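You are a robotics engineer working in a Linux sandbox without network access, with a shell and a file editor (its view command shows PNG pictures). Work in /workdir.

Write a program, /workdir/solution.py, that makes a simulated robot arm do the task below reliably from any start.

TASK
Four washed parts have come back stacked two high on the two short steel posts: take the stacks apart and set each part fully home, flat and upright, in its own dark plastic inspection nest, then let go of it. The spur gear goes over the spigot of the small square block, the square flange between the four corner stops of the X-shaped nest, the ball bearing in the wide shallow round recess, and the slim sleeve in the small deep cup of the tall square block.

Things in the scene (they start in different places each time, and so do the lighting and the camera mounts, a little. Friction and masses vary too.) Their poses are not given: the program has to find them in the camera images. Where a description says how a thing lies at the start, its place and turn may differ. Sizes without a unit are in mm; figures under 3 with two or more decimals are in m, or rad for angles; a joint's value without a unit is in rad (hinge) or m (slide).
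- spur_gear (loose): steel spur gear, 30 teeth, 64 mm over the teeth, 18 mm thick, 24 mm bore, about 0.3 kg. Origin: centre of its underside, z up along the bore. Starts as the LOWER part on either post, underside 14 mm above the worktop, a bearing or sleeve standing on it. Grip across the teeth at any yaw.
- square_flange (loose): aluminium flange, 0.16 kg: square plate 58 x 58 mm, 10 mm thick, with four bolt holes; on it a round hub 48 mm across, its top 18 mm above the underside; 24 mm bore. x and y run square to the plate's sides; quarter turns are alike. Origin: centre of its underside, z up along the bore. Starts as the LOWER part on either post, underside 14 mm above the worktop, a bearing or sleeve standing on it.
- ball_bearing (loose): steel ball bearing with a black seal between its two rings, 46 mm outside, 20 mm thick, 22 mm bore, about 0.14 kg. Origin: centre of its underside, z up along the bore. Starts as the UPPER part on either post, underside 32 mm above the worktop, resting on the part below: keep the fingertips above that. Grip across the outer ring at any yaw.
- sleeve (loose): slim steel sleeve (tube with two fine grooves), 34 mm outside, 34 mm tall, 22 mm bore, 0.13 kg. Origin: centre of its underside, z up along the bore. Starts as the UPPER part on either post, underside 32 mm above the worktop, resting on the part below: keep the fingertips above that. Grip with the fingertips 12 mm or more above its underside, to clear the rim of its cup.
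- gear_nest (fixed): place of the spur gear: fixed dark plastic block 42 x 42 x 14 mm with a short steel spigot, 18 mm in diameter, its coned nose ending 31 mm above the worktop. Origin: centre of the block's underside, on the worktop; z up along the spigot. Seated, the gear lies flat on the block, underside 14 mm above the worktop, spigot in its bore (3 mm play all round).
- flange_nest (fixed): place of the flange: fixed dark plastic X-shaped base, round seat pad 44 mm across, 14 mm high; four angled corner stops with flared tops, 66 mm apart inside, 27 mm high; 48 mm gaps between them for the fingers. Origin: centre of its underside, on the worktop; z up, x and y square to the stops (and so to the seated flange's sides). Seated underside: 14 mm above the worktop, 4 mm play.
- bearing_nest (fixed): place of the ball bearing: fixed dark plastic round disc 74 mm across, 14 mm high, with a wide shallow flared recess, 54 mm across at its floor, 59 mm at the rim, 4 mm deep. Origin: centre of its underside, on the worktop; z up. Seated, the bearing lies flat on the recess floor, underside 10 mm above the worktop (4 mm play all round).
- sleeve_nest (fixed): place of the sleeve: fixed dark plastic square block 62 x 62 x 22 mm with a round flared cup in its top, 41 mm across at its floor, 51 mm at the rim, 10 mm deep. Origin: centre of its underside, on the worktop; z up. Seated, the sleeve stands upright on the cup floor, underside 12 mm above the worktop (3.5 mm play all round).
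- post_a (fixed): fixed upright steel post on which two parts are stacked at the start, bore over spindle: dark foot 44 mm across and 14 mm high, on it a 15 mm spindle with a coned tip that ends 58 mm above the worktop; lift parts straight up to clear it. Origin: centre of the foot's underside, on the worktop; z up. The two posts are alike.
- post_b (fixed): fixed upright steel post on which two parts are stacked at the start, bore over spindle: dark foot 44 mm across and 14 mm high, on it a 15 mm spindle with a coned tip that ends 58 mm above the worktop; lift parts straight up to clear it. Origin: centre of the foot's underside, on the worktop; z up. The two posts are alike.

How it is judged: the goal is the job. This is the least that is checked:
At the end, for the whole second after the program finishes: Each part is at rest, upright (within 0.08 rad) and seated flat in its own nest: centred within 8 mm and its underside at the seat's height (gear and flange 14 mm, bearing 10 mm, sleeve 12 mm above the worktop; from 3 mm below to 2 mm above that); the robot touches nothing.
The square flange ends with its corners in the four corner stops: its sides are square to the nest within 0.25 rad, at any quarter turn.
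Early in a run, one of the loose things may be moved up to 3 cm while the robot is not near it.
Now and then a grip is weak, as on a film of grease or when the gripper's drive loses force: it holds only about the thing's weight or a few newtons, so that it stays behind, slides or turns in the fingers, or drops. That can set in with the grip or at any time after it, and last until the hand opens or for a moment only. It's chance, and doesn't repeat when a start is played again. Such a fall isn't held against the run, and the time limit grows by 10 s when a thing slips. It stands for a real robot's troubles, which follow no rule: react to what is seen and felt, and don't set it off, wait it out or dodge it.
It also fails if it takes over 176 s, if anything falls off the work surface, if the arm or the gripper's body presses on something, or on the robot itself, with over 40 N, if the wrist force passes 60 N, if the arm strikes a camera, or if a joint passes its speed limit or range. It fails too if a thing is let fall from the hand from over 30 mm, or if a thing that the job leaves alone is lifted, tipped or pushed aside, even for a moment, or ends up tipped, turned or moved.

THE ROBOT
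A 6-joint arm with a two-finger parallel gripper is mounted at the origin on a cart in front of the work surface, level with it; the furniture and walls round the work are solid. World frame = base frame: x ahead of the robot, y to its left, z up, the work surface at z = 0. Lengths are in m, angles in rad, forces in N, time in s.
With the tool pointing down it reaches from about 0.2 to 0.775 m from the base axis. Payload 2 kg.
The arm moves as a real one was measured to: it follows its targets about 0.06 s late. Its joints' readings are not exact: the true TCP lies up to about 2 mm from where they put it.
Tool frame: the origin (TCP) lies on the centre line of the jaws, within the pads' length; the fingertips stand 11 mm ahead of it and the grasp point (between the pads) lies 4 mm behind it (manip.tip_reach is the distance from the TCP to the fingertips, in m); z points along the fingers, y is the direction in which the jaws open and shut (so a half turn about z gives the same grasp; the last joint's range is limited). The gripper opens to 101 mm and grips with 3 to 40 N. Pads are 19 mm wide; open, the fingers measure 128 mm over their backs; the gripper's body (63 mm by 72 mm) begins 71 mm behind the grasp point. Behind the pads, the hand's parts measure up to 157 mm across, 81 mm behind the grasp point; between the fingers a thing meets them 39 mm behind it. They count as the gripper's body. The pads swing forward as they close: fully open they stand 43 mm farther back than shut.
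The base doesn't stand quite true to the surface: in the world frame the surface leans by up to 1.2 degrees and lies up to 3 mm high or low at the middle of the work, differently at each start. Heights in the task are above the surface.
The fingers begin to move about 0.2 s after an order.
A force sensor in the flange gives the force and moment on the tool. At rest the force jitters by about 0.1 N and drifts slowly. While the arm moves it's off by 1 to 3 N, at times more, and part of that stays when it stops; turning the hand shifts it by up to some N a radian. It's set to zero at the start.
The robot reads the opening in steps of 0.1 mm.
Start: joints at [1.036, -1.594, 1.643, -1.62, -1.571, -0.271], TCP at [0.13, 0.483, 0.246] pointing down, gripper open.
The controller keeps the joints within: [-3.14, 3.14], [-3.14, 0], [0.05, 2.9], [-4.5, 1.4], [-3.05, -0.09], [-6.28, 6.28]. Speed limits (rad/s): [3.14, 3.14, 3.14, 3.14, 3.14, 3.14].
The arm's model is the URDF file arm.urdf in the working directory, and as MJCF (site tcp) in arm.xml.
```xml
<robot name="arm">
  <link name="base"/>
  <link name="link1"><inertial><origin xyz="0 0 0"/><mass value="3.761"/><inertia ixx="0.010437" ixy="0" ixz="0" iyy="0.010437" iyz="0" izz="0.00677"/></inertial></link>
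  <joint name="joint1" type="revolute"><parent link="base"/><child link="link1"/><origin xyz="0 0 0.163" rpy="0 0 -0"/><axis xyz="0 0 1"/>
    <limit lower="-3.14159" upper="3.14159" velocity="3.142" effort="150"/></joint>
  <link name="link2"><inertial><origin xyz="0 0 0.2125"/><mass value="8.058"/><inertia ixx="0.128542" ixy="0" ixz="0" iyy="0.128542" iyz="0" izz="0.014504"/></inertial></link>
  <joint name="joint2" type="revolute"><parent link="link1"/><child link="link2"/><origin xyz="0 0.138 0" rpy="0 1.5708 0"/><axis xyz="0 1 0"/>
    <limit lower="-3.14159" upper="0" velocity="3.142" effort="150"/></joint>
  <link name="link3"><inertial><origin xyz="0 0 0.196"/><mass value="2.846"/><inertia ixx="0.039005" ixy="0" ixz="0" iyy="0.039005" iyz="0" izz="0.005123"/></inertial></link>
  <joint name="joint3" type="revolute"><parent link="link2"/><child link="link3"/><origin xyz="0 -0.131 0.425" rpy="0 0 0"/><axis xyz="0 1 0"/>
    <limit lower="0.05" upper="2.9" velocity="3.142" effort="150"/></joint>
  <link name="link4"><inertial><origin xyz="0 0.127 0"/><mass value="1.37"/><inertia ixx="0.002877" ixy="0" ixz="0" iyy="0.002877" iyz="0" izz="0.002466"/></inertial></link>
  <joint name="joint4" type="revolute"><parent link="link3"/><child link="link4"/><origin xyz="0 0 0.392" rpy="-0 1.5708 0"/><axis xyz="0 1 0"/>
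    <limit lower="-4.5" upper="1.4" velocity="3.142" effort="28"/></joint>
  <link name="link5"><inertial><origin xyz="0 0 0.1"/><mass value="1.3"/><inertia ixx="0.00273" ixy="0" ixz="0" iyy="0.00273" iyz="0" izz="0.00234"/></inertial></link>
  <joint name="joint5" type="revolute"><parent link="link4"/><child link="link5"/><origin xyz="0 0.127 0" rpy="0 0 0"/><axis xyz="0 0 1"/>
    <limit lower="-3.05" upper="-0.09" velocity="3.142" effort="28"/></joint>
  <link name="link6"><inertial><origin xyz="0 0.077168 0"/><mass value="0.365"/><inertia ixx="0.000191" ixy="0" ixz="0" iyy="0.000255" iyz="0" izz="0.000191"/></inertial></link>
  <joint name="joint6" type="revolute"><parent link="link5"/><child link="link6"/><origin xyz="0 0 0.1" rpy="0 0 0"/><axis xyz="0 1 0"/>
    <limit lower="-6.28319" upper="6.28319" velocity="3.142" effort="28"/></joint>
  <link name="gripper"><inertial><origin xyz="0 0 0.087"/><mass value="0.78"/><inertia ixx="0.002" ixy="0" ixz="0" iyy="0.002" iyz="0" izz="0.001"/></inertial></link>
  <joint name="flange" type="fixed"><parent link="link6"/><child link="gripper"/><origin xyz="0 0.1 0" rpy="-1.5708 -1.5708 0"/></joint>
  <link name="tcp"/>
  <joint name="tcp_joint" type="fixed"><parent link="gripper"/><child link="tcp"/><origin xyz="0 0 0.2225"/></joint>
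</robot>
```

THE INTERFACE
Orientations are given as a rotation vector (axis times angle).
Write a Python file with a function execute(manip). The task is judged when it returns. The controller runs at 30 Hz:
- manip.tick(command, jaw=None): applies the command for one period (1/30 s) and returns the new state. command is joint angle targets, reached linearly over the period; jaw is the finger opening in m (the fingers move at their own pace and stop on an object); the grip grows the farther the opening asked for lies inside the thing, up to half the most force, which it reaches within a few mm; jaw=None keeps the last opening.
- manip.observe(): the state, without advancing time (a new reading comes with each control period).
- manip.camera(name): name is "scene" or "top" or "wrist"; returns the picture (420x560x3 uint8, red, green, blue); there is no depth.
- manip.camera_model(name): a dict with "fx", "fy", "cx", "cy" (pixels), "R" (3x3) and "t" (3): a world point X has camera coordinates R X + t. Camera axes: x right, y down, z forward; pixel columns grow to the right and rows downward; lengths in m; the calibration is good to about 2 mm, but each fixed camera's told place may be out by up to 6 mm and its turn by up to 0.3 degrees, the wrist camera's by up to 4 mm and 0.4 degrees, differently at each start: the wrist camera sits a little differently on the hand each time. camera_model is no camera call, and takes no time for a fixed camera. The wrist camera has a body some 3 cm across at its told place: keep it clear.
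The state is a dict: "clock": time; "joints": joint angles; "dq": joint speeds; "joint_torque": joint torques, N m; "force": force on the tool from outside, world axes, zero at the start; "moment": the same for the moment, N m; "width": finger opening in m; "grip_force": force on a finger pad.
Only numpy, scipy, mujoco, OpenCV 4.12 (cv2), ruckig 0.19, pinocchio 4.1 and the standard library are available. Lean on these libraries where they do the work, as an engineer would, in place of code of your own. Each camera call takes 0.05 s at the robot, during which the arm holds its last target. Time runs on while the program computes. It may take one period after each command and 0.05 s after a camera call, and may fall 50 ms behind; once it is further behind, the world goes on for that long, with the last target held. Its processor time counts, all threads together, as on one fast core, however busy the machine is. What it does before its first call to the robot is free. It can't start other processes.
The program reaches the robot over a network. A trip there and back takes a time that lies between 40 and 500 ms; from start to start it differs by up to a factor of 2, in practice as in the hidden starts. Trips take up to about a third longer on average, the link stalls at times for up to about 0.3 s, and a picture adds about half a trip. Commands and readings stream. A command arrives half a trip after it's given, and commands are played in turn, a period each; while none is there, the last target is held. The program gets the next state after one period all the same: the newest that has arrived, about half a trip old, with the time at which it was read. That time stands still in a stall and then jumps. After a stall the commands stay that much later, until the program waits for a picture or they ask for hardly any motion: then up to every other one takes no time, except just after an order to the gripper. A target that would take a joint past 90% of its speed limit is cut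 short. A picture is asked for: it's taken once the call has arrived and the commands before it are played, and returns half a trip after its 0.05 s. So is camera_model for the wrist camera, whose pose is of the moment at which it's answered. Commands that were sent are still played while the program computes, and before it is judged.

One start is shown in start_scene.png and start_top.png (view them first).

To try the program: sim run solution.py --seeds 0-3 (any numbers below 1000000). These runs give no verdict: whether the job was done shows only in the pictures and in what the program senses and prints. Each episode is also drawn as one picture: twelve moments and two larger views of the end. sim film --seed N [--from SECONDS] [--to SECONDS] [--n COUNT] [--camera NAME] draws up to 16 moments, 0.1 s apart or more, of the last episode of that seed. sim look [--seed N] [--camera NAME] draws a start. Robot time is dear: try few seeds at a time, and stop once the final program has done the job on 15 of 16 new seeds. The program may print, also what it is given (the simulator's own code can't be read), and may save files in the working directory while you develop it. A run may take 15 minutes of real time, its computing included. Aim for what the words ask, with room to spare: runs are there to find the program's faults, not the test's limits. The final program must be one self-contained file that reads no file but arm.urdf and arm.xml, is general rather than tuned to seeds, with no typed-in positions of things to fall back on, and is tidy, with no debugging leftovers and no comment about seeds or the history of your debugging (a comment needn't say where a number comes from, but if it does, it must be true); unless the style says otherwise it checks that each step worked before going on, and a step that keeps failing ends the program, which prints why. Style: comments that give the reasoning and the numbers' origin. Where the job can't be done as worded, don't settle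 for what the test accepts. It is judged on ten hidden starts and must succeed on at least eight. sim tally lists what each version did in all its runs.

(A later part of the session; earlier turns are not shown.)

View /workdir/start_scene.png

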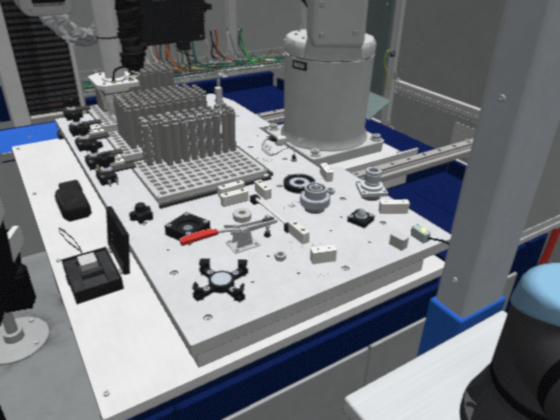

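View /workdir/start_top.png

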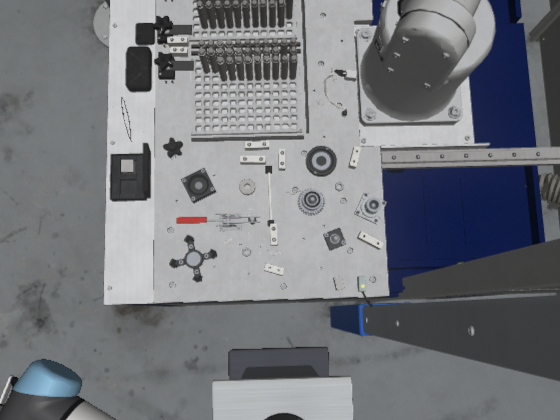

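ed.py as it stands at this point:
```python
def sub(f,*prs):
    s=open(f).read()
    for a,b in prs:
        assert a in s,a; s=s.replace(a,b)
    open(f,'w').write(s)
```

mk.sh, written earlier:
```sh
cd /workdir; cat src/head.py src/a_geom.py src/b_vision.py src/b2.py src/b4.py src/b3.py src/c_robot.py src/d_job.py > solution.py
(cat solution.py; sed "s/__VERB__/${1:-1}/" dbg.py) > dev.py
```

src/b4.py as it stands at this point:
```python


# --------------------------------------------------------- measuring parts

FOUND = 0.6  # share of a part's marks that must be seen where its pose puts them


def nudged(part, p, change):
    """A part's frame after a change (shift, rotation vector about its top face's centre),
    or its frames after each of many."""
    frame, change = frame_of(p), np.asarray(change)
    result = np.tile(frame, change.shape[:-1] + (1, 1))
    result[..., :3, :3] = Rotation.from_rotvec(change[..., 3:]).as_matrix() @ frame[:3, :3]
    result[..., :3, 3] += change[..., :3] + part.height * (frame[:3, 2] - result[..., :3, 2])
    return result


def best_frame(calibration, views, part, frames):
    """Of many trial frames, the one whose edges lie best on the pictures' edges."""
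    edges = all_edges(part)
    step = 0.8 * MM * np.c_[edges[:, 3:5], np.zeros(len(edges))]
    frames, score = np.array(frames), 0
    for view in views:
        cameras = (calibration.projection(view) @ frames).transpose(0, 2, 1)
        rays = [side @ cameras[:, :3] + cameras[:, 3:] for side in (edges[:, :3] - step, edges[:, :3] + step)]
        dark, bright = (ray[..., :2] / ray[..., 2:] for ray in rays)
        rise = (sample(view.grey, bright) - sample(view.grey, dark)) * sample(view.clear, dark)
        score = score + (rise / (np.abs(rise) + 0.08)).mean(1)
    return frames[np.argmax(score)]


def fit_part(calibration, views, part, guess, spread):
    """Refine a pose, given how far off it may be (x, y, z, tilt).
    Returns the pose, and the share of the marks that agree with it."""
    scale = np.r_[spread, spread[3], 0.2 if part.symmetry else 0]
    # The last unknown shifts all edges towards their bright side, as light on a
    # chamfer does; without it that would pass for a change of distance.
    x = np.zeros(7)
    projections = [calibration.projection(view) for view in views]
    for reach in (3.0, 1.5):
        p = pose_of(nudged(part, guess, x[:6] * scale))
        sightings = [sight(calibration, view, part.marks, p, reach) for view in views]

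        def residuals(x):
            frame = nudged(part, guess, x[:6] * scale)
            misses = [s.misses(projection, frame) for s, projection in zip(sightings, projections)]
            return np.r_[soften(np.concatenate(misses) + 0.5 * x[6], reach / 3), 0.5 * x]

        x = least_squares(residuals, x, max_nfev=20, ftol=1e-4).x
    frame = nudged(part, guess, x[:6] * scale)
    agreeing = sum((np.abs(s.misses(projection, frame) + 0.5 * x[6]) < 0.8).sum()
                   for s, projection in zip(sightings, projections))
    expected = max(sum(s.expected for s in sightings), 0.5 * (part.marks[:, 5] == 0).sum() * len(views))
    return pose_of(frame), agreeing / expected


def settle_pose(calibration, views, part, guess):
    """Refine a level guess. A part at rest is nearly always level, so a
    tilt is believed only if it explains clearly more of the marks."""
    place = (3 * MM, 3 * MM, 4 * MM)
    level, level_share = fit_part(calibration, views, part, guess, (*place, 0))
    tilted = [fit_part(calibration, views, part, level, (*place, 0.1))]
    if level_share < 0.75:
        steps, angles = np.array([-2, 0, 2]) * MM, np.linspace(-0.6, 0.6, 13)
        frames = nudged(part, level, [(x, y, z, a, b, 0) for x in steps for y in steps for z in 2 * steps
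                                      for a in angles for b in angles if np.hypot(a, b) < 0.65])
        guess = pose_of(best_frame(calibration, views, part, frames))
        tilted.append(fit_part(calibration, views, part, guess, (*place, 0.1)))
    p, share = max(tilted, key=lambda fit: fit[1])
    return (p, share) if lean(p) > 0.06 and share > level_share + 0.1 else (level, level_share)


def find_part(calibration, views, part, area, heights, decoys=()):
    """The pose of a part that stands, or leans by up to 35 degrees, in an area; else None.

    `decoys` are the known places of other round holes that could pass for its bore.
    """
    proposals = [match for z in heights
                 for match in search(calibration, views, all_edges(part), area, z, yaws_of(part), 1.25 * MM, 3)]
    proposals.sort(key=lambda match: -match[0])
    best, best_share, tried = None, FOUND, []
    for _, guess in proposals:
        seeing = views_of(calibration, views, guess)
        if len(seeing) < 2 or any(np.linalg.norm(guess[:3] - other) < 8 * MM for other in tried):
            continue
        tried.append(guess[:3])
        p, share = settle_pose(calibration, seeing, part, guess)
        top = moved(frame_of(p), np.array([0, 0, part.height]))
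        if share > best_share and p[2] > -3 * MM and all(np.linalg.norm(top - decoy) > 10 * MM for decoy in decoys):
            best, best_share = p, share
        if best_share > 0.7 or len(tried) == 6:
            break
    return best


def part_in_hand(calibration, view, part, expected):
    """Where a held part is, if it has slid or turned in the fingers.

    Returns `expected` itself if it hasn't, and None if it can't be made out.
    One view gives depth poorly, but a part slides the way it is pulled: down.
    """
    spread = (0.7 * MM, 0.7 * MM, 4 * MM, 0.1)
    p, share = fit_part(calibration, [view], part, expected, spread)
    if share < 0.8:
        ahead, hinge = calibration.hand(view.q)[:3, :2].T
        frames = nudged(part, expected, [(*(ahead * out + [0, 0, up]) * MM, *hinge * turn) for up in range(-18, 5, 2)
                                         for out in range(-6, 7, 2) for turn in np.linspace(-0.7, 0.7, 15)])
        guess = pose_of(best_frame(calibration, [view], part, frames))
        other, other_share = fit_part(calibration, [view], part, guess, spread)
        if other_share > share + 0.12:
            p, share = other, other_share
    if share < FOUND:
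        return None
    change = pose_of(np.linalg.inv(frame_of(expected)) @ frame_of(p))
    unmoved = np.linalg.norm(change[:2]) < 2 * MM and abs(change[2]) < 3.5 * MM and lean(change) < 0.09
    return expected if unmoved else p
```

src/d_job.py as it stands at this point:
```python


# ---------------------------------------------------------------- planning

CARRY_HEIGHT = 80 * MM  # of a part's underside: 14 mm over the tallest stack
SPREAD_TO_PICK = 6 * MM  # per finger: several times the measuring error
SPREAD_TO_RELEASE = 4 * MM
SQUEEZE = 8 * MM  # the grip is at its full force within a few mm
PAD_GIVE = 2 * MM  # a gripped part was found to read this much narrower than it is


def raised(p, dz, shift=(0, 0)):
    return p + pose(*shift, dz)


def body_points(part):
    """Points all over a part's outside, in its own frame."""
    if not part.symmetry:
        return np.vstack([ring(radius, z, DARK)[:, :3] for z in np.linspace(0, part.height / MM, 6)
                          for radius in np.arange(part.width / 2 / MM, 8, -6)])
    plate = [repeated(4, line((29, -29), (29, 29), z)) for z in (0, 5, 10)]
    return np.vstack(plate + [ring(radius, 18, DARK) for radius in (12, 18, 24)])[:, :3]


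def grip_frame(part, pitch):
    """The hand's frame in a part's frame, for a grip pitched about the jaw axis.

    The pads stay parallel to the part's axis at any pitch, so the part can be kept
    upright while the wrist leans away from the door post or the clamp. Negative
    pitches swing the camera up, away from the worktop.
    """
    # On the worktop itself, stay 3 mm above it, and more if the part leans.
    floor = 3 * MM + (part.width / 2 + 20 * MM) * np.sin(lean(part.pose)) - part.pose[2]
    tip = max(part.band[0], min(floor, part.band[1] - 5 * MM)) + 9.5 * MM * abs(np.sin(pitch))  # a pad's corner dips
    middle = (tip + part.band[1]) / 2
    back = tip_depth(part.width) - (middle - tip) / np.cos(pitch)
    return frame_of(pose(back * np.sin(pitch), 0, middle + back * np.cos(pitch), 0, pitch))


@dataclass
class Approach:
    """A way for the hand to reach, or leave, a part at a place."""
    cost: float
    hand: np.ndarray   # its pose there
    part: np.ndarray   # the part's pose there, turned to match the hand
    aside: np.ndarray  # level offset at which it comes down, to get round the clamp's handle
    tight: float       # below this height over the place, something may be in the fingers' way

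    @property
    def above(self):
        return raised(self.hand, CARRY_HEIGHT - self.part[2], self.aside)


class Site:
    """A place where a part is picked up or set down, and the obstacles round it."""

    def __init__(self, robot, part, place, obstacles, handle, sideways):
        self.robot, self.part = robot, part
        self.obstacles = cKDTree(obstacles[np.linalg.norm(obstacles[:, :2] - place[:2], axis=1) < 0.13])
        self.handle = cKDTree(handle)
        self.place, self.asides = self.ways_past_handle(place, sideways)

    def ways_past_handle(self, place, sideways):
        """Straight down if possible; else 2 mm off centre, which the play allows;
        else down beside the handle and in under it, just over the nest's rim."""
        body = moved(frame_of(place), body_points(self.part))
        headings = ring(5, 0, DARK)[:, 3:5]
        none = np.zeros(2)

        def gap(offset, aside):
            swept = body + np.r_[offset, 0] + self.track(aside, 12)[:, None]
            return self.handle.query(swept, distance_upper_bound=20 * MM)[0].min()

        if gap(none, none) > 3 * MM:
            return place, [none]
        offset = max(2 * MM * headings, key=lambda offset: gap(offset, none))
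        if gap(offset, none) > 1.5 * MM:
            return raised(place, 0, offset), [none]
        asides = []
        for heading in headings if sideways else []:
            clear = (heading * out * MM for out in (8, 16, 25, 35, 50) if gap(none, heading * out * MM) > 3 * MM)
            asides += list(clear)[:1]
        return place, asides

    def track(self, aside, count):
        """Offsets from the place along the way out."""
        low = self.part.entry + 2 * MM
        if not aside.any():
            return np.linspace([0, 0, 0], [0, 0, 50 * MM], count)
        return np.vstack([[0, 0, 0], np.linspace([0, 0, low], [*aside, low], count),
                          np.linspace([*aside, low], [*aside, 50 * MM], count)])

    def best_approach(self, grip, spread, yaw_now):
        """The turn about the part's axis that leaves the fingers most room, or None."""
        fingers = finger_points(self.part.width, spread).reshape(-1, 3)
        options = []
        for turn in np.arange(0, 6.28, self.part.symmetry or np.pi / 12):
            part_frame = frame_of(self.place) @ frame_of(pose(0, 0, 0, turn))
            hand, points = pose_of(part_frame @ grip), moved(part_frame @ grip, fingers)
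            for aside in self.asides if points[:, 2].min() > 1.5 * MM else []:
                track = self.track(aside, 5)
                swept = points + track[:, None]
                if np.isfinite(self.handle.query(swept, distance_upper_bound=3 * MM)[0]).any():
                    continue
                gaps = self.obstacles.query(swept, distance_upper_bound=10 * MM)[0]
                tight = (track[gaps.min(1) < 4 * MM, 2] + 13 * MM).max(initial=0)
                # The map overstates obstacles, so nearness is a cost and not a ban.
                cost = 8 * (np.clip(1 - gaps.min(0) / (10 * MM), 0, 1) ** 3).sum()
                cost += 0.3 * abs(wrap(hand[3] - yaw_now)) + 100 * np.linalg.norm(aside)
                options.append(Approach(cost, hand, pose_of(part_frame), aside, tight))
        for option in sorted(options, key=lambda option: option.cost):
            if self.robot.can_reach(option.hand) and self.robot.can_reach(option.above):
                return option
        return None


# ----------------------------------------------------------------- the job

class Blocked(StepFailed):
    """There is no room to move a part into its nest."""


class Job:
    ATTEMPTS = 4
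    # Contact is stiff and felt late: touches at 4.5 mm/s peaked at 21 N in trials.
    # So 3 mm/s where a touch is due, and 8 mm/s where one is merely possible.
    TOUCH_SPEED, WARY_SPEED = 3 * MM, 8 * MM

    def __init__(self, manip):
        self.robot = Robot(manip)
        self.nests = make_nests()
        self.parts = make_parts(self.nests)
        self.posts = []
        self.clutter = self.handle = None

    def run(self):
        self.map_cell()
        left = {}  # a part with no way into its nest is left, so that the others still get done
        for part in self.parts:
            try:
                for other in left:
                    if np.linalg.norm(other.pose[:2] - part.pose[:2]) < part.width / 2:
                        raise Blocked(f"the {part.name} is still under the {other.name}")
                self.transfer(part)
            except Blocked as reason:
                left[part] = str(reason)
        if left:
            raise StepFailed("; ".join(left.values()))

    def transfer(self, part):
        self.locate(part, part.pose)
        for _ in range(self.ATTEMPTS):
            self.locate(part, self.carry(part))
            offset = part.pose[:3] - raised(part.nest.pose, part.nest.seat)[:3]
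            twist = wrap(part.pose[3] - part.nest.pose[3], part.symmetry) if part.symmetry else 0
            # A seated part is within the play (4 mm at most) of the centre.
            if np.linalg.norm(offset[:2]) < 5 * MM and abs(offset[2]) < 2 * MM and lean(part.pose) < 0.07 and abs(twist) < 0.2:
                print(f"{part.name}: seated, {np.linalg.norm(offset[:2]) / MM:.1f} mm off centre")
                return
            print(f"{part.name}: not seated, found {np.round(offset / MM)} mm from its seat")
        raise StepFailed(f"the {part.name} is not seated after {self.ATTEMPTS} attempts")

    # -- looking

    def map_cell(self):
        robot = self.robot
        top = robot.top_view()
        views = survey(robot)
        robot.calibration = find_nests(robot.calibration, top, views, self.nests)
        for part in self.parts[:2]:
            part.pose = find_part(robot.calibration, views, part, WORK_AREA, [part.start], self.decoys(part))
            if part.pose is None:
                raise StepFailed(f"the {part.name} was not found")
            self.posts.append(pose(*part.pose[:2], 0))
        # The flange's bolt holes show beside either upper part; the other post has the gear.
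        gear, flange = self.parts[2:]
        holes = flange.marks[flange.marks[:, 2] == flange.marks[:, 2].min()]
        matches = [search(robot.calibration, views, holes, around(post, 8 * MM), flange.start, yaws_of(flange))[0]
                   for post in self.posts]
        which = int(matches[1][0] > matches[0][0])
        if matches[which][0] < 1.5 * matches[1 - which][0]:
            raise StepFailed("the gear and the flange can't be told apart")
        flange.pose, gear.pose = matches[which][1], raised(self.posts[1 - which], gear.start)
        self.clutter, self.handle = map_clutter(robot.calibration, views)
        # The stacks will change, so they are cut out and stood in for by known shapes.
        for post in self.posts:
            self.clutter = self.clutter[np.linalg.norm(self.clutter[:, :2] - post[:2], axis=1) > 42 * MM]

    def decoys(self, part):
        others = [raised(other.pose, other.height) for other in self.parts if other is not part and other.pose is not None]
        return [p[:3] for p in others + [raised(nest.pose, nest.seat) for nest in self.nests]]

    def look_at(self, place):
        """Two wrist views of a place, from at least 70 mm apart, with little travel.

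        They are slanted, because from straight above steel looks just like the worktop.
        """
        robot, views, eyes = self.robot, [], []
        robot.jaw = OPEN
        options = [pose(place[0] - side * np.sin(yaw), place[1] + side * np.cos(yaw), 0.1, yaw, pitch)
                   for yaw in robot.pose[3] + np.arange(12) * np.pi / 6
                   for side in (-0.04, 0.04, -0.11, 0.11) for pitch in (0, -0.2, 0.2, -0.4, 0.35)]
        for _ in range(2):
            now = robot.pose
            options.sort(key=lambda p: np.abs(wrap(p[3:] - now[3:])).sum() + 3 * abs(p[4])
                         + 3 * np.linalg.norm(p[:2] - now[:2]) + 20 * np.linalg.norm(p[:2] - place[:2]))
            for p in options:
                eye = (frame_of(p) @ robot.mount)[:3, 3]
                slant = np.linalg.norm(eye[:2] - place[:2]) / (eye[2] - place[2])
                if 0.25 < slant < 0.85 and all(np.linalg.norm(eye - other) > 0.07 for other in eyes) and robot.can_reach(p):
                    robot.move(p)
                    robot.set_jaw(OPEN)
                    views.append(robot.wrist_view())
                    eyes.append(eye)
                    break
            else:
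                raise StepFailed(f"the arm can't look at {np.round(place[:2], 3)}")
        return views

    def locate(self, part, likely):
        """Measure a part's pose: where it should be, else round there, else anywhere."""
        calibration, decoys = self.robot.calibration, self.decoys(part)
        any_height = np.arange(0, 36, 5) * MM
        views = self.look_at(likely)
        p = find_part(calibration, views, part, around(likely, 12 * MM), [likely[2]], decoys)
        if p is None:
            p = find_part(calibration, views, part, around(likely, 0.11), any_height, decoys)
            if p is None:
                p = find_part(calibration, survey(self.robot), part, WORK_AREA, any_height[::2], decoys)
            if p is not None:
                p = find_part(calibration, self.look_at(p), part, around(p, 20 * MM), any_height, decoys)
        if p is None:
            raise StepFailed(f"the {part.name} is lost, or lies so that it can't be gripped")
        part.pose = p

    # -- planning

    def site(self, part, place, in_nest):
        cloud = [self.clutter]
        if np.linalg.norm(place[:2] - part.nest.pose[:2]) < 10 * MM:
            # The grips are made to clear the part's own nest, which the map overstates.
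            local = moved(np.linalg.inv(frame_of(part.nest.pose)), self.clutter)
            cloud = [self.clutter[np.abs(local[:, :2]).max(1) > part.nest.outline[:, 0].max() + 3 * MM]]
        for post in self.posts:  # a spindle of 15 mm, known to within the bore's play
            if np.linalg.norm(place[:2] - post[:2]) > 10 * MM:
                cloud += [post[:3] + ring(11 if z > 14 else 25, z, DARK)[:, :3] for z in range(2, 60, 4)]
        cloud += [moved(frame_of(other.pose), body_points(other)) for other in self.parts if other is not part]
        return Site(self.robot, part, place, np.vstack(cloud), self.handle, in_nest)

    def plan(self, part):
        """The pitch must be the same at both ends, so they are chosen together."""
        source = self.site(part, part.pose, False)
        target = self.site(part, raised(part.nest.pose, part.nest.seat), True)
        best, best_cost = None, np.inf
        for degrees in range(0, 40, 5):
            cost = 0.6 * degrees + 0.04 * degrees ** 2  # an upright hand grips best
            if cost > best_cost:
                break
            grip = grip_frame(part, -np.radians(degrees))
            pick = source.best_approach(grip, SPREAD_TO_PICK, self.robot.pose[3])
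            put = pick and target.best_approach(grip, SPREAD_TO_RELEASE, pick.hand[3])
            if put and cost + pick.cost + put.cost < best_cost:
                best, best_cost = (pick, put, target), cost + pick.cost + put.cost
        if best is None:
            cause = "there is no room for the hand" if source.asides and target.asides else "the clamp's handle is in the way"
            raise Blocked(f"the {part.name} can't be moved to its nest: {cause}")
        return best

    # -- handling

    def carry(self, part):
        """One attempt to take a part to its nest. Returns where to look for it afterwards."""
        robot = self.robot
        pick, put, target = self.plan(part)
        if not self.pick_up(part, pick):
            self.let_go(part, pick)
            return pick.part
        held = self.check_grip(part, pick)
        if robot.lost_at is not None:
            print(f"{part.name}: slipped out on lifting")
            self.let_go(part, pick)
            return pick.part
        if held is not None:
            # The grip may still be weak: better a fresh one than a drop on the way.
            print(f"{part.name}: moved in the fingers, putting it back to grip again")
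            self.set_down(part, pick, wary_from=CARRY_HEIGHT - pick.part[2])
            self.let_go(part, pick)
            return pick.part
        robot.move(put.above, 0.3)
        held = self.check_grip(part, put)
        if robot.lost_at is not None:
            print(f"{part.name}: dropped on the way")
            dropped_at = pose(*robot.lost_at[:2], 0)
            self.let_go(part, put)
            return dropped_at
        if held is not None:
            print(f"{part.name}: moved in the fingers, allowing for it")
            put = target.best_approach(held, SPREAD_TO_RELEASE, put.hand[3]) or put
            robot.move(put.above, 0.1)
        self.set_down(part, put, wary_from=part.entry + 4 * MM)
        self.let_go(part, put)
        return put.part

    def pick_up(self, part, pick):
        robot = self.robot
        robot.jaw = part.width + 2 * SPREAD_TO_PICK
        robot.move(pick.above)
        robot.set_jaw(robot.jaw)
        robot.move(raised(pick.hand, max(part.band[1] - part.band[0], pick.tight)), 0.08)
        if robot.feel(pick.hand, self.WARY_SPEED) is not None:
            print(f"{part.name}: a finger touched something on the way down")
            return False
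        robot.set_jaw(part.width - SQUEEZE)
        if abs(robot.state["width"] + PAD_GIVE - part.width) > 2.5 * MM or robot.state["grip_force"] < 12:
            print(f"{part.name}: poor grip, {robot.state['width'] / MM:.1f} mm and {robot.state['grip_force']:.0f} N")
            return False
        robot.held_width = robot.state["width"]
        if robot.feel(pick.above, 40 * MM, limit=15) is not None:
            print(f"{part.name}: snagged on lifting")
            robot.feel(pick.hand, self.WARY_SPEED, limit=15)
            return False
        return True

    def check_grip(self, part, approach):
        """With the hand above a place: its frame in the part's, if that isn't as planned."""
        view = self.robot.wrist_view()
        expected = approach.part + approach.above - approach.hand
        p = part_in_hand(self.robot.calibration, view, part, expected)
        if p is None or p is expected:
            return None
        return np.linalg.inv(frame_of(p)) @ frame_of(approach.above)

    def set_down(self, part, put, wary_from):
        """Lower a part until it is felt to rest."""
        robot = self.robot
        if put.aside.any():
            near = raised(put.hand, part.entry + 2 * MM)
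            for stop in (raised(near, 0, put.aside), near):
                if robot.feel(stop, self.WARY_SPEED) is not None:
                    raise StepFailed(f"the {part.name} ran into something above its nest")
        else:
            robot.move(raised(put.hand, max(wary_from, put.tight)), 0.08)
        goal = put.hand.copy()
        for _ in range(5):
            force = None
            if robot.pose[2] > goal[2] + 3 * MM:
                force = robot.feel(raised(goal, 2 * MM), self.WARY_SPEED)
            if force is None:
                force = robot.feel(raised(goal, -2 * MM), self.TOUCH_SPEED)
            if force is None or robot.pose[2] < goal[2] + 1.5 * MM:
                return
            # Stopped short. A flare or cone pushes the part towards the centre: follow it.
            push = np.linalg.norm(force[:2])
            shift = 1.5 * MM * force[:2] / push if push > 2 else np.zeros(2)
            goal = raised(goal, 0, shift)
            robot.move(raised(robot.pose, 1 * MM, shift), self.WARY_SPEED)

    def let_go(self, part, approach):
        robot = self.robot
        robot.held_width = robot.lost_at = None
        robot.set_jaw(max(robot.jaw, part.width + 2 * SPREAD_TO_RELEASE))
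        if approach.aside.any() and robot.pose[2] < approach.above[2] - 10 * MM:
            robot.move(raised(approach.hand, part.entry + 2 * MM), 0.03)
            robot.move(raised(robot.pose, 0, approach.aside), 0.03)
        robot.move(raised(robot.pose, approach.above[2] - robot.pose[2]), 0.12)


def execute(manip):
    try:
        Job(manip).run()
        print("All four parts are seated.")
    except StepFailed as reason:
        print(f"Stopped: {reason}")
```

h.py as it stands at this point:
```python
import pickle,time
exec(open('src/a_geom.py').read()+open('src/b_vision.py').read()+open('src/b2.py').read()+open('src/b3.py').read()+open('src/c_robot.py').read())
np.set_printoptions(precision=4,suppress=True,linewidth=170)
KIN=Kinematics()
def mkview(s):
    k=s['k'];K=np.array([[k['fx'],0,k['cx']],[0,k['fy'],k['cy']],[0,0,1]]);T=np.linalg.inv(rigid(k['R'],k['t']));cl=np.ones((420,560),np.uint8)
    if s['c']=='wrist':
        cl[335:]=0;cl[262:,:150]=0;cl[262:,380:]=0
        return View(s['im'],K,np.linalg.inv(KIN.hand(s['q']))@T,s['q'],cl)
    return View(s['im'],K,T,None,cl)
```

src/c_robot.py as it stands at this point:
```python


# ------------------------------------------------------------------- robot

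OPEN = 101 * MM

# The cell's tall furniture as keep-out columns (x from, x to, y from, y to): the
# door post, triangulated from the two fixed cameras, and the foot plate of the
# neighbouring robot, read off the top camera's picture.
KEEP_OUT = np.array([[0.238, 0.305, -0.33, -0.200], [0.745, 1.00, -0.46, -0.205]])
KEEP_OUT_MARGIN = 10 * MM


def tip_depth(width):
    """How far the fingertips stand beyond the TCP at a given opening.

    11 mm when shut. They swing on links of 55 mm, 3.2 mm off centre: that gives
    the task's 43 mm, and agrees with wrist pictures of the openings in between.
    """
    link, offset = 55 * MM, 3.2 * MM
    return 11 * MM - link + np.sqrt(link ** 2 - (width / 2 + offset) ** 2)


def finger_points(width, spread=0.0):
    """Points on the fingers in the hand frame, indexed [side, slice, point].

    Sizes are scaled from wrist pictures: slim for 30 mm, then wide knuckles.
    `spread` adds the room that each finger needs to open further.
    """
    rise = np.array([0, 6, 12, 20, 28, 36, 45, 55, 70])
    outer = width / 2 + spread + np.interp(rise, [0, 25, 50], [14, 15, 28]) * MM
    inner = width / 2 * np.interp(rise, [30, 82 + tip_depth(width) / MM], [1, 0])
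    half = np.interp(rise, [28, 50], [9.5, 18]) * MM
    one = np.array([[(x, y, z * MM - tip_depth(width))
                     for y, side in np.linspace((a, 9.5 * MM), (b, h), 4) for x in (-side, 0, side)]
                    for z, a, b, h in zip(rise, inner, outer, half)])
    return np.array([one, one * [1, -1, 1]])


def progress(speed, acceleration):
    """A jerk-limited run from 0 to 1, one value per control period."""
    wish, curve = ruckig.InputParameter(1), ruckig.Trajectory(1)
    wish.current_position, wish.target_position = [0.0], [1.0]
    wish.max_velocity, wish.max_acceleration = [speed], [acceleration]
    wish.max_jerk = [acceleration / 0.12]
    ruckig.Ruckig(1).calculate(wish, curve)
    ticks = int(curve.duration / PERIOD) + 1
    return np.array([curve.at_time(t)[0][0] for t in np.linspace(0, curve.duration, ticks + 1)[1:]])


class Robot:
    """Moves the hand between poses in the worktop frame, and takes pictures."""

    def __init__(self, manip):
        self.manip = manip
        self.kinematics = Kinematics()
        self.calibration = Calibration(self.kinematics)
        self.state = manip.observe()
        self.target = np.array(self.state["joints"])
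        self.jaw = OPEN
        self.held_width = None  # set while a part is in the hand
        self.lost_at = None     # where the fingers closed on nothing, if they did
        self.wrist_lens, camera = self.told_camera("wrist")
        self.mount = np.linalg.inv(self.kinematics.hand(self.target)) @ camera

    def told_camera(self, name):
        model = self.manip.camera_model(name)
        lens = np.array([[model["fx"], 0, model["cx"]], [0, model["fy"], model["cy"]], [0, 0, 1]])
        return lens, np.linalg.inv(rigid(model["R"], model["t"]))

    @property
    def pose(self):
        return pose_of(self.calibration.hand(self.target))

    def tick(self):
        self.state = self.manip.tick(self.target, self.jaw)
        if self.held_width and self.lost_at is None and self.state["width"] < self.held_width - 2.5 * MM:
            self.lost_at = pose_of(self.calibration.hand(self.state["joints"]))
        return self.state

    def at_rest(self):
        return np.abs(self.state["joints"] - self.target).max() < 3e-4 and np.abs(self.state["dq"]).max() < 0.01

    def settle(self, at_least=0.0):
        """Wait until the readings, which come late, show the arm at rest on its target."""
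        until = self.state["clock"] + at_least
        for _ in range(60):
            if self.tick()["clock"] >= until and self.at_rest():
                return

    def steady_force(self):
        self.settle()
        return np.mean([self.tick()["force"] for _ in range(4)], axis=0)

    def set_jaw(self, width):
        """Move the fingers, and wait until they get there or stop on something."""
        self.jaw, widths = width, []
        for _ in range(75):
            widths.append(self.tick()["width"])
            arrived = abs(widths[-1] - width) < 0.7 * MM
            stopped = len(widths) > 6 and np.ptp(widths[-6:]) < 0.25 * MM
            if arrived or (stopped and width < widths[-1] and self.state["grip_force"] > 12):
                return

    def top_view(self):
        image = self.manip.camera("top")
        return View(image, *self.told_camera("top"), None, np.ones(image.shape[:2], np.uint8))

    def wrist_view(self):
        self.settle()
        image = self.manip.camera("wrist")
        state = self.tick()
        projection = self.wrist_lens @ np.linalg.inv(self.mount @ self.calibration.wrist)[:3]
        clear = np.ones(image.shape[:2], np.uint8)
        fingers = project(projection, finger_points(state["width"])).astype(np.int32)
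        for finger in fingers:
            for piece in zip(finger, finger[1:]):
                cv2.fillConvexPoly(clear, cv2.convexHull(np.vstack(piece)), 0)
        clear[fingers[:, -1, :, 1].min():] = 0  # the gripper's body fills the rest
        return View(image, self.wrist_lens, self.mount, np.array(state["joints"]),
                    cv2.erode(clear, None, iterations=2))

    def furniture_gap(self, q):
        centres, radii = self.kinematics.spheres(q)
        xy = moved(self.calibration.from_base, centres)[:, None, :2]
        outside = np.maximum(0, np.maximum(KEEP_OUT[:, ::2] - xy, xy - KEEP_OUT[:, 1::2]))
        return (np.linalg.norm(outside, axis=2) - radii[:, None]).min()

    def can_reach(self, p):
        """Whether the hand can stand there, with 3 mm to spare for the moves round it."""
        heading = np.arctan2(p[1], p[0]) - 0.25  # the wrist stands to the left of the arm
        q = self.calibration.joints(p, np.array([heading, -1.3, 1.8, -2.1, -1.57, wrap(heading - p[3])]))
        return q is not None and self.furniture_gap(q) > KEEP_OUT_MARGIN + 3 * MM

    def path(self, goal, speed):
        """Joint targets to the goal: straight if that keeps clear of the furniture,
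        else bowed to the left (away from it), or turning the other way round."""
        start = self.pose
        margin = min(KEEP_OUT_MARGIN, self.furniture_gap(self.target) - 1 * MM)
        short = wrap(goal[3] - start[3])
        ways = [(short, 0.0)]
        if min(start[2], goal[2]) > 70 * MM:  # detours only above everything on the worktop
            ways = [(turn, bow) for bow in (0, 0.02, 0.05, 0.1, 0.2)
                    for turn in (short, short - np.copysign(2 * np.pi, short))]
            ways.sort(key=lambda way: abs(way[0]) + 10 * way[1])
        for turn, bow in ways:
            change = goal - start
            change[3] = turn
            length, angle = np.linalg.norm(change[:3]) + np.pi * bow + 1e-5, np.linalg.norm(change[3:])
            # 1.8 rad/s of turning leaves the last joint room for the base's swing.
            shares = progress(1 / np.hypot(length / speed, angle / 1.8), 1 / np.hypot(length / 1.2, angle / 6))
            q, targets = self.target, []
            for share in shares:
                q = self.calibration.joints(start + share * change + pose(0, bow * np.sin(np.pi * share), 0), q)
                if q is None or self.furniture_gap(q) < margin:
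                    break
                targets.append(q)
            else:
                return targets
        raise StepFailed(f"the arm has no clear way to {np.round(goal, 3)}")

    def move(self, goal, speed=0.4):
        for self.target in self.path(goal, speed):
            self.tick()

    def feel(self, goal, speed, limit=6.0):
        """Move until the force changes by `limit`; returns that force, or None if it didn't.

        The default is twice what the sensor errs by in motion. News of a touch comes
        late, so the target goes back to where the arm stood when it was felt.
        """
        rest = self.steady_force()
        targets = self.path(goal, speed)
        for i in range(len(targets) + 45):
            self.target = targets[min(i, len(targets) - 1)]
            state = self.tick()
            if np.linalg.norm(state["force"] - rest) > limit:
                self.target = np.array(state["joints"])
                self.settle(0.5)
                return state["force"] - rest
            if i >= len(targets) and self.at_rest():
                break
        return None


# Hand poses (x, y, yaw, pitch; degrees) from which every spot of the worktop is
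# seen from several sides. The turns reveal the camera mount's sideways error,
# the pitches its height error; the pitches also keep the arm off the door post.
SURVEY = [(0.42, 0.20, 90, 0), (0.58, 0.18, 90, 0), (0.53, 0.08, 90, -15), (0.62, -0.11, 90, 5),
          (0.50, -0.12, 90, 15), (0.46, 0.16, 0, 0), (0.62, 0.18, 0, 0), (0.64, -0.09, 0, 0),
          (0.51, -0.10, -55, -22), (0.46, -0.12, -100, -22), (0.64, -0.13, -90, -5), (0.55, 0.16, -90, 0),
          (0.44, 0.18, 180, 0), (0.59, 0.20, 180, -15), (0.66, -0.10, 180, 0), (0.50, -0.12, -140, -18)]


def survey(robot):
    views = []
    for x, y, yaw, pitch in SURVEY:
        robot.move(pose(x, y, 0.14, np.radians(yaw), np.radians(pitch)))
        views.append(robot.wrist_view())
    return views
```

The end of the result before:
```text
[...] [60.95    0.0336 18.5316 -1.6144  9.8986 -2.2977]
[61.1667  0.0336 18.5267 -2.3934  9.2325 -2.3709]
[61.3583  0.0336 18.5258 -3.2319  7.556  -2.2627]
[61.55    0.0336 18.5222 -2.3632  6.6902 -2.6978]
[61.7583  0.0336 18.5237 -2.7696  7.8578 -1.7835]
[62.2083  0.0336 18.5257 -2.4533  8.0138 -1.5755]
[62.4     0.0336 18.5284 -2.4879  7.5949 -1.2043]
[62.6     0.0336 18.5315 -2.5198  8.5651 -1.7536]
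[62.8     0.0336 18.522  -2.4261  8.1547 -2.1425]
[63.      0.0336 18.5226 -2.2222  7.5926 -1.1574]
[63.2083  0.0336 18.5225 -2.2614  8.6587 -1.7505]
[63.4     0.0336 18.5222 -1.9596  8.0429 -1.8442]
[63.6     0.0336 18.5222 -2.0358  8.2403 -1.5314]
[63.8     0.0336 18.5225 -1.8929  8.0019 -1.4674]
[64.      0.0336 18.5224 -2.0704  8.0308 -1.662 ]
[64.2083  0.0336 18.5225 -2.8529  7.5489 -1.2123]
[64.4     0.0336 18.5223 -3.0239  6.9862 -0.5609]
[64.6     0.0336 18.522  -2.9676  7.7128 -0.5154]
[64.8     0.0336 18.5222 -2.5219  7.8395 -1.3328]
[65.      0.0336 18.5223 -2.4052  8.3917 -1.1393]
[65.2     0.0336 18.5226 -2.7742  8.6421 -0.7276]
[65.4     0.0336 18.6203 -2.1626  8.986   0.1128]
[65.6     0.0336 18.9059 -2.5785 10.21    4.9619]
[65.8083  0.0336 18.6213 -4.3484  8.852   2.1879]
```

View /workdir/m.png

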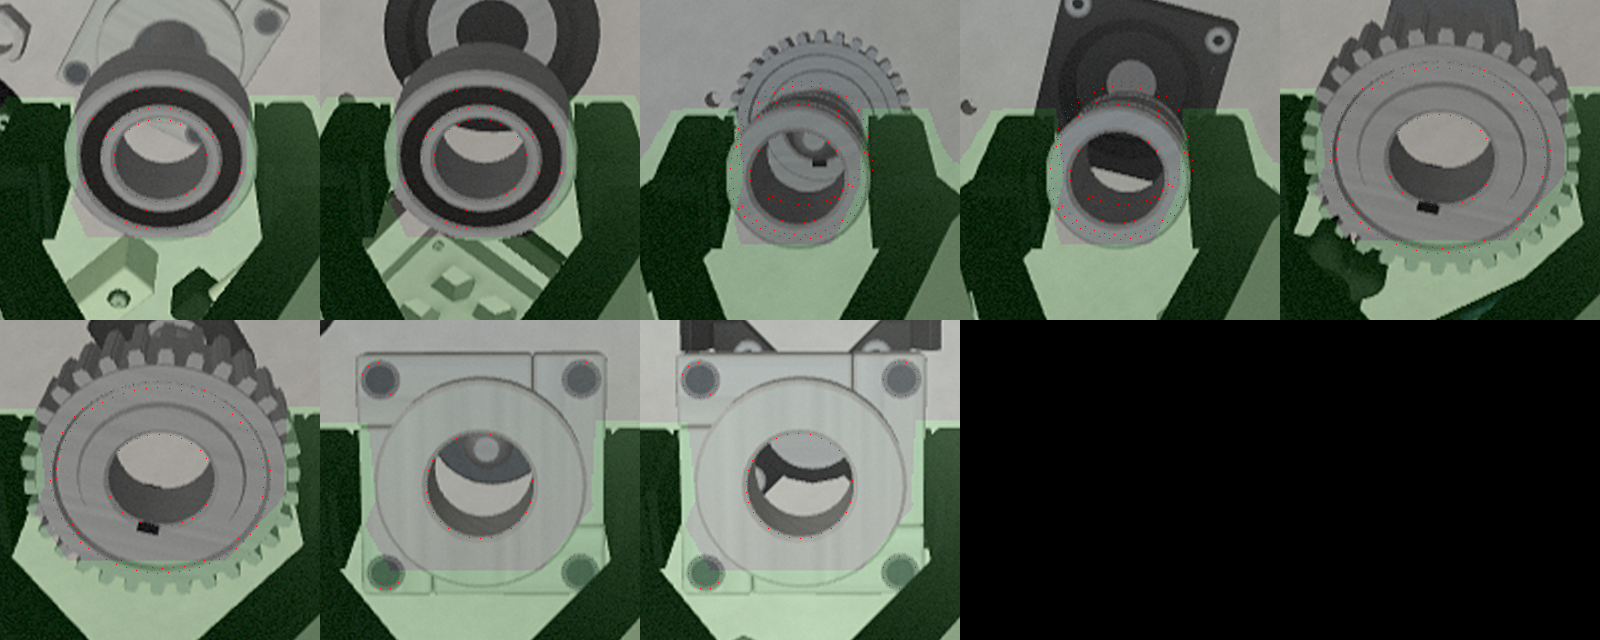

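```bash
cd /workdir; python3 - <<'E'
from ed import sub
sub('src/b4.py',("        if other_share > share + 0.12:","        # A ring looks alike leaning to either side of the line of sight: favour small turns.\n        if other_share > share + 0.1 + 0.4 * lean(other):"))
sub('src/d_job.py',('''        robot.set_jaw(part.width - SQUEEZE)
        if abs(robot.state["width"] + PAD_GIVE - part.width) > 2.5 * MM or robot.state["grip_force"] < 12:
''','''        robot.set_jaw(part.width - SQUEEZE)
        if robot.state["grip_force"] < FIRM:
            print(f"{part.name}: weak grip, gripping again")
            robot.set_jaw(part.width + 2 * SPREAD_TO_PICK)
            robot.set_jaw(part.width - SQUEEZE)
        if abs(robot.state["width"] + PAD_GIVE - part.width) > 2.5 * MM or robot.state["grip_force"] < FIRM:
'''))
sub('src/c_robot.py',('["grip_force"] > 12','["grip_force"] > 1'),("OPEN = 101 * MM\n","OPEN = 101 * MM\nFIRM = 15  # N on a pad; a sound grip reads 20, half the gripper's most\n"))
E
sh mk.sh 0; sim run dev.py --seeds 0,15,16,17 || (sim run dev.py --seeds 15-17; sim run dev.py --seeds 0)
```

```text
seed 0: ran (151.43 s, 4.14 s of it while the program computed)
  peaks (forces smoothed over 0.04 s; joint_speed as a share of its limit): {'wrist_N': 18.53, 'joint_speed': 0.62}
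  printed:
    36.6  plan ball bearing [ 0.654  0.162  0.044 -2.356 -0.087] c1.1   [ 0.495 -0.115  0.022 -2.885 -0.087] c0.2  
    56.3 ball bearing: seated, 0.3 mm off centre
    59.2  plan sleeve [ 0.685 -0.094  0.053  2.88  -0.   ] c0.2   [ 0.59  -0.094  0.033  2.27  -0.   ] c0.2  
    77.7 sleeve: seated, 0.1 mm off centre
    81.1  plan spur gear [ 0.657  0.164  0.019  0.785 -0.436] c0.5   [ 0.468 -0.22   0.019 -2.169 -0.436] c0.9  
    105.5 spur gear: seated, 0.2 mm off centre
    109.1  plan square flange [ 0.685 -0.093  0.012 -2.867  0.   ] c0.4   [ 0.402  0.228  0.013  2.751 -0.   ] c0.2  
    117.0  inhand None
    117.0 square flange: slipped out on lifting
    120.2 square flange: not seated, found [ 283. -322.   -1.] mm from its seat
    120.2  plan square flange [ 0.685 -0.093  0.012 -2.87   0.   ] c0.0   [ 0.402  0.228  0.013  2.751 -0.   ] c0.2  
    127.6  inhand None
    127.6 square flange: slipped out on lifting
    130.8 square flange: not seated, found [ 283. -322.   -1.] mm from its seat
    130.8  plan square flange [ 0.685 -0.093  0.012 -2.872  0.   ] c0.0   [ 0.402  0.228  0.013  2.751 -0.   ] c0.2  
    149.9 square flange: seated, 0.0 mm off centre
    149.9 All four parts are seated.
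    149.9 d/run_32184.pk
seed 15: stopped at 176.01 s: out of time (176.01 s, 4.35 s of it while the program computed)
  peaks (forces smoothed over 0.04 s; joint_speed as a share of its limit): {'wrist_N': 10.46, 'joint_speed': 0.57}
  printed:
    31.6  plan ball bearing [ 0.576 -0.04   0.046 -2.356 -0.262] c0.7   [ 0.675 -0.178  0.024 -0.872 -0.262] c0.4  
    47.9 ball bearing: seated, 0.3 mm off centre
    50.7  plan sleeve [ 0.455 -0.189  0.056 -2.356 -0.349] c0.4   [ 0.436  0.177  0.036 -2.321 -0.349] c0.0  
    68.8 sleeve: seated, 0.1 mm off centre
    71.4  plan spur gear [ 0.576 -0.04   0.016 -2.094 -0.087] c0.1   [ 0.48  -0.062  0.016 -2.207 -0.087] c0.0  
    91.2 spur gear: seated, 0.4 mm off centre
    93.7  plan square flange [ 0.454 -0.19   0.016 -2.324 -0.349] c0.3   [ 0.615  0.165  0.016 -2.676 -0.349] c0.1  
    101.1  inhand [0.0006 0.0008 0.0025 0.0016 0.0983 0.0189]
    101.1 square flange: moved in the fingers, putting it back to grip again
    115.1 square flange: not seated, found [-162. -355.    1.] mm from its seat
    115.1  plan square flange [ 0.454 -0.19   0.016 -2.324 -0.349] c0.3   [ 0.615  0.165  0.016 -2.676 -0.349] c0.1  
    122.4  inhand [ 0.0006  0.0008  0.0027 -0.0024  0.101   0.015 ]
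    122.4 square flange: moved in the fingers, putting it back to grip again
    136.8 square flange: not seated, found [-162. -354.    1.] mm from its seat
    136.8  plan square flange [ 0.454 -0.189  0.016 -2.325 -0.349] c0.3   [ 0.615  0.165  0.016 -2.676 -0.349] c0.1  
    144.0  inhand [ 0.0005  0.0008  0.0022 -0.0035  0.0967  0.0118]
    144.0 square flange: moved in the fingers, putting it back to grip again
    158.3 square flange: not seated, found [-162. -354.    1.] mm from its seat
    158.3  plan square flange [ 0.454 -0.189  0.016 -2.327 -0.349] c0.3   [ 0.615  0.165  0.016 -2.676 -0.349] c0.1  
    165.6  inhand [ 0.0005  0.0008  0.0023 -0.0036  0.0982  0.013 ]
    165.6 square flange: moved in the fingers, putting it back to grip again
    175.9 d/run_29672.pk
seed 16: ran (114.34 s, 4.2 s of it while the program computed)
  peaks (forces smoothed over 0.04 s; joint_speed as a share of its limit): {'wrist_N': 11.38, 'joint_speed': 0.57}
  printed:
    32.1  plan ball bearing [ 0.645 -0.103  0.046 -2.356 -0.175] c0.4   [ 0.433 -0.095  0.023 -1.565 -0.175] c0.2  
    50.7 ball bearing: seated, 0.1 mm off centre
    53.6  plan sleeve [ 0.591  0.138  0.055 -1.571 -0.262] c0.0   [ 0.541 -0.185  0.035 -1.683 -0.262] c0.0  
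    71.3 sleeve: seated, 0.2 mm off centre
    73.8  plan spur gear [ 0.645 -0.102  0.015 -2.618  0.   ] c0.0   [ 0.577  0.004  0.015  2.595 -0.   ] c0.6  
    93.5 spur gear: seated, 0.1 mm off centre
    96.0  plan square flange [ 0.591  0.139  0.013  2.985 -0.   ] c0.1   [ 0.41   0.19   0.013 -2.56   0.   ] c0.2  
    112.9 square flange: seated, 0.2 mm off centre
    112.9 All four parts are seated.
    112.9 d/run_29818.pk
seed 17: ran (136.04 s, 3.92 s of it while the program computed)
  peaks (forces smoothed over 0.04 s; joint_speed as a share of its limit): {'wrist_N': 13.03, 'joint_speed': 0.63}
  printed:
    35.7  plan ball bearing [ 0.606  0.195  0.044 -2.356  0.   ] c0.7   [ 0.475  0.23   0.021  3.13  -0.   ] c0.4  
    40.6 ball bearing: weak grip, gripping again
    52.6  felt None 0.0 0.003
    56.5 ball bearing: seated, 0.2 mm off centre
    60.3  plan sleeve [ 0.434 -0.101  0.054 -1.309 -0.175] c0.9   [ 0.544 -0.062  0.035 -2.153 -0.175] c0.3  
    80.4 sleeve: seated, 0.2 mm off centre
    83.2  plan spur gear [ 0.433 -0.102  0.017 -2.094 -0.262] c0.0   [ 0.684 -0.104  0.018 -1.974 -0.262] c0.1  
    88.6 spur gear: weak grip, gripping again
    104.8 spur gear: seated, 0.3 mm off centre
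    107.9  plan square flange [ 0.605  0.196  0.015  2.026 -0.175] c0.4   [ 0.58  -0.205  0.014 -2.128 -0.175] c0.6  
    118.5  inhand [ 0.0003  0.0004  0.0017 -0.0047  0.1013  0.0181]
    118.5 square flange: moved in the fingers, allowing for it
    122.7  felt [-1.4049  1.8944  7.4393] 1.6 0.008
    125.8  felt [-1.548   0.7975  6.935 ] 1.4 0.008
    127.4  felt [-1.4332  0.7546  5.9863] 1.5 0.008
    129.0  felt [-0.9659  1.2113  6.7227] 1.5 0.008
    130.5  felt [-1.5236 -0.0503  6.0781] 1.5 0.008
    134.6 square flange: seated, 1.8 mm off centre
    134.6 All four parts are seated.
    134.6 d/run_31249.pk
seed 0 drawn, picture: /workdir/pics/film_18_0.png
seed 15 drawn, picture: /workdir/pics/film_18_15.png
seed 16 drawn, picture: /workdir/pics/film_18_16.png
seed 17 drawn, picture: /workdir/pics/film_18_17.png
4 run
```

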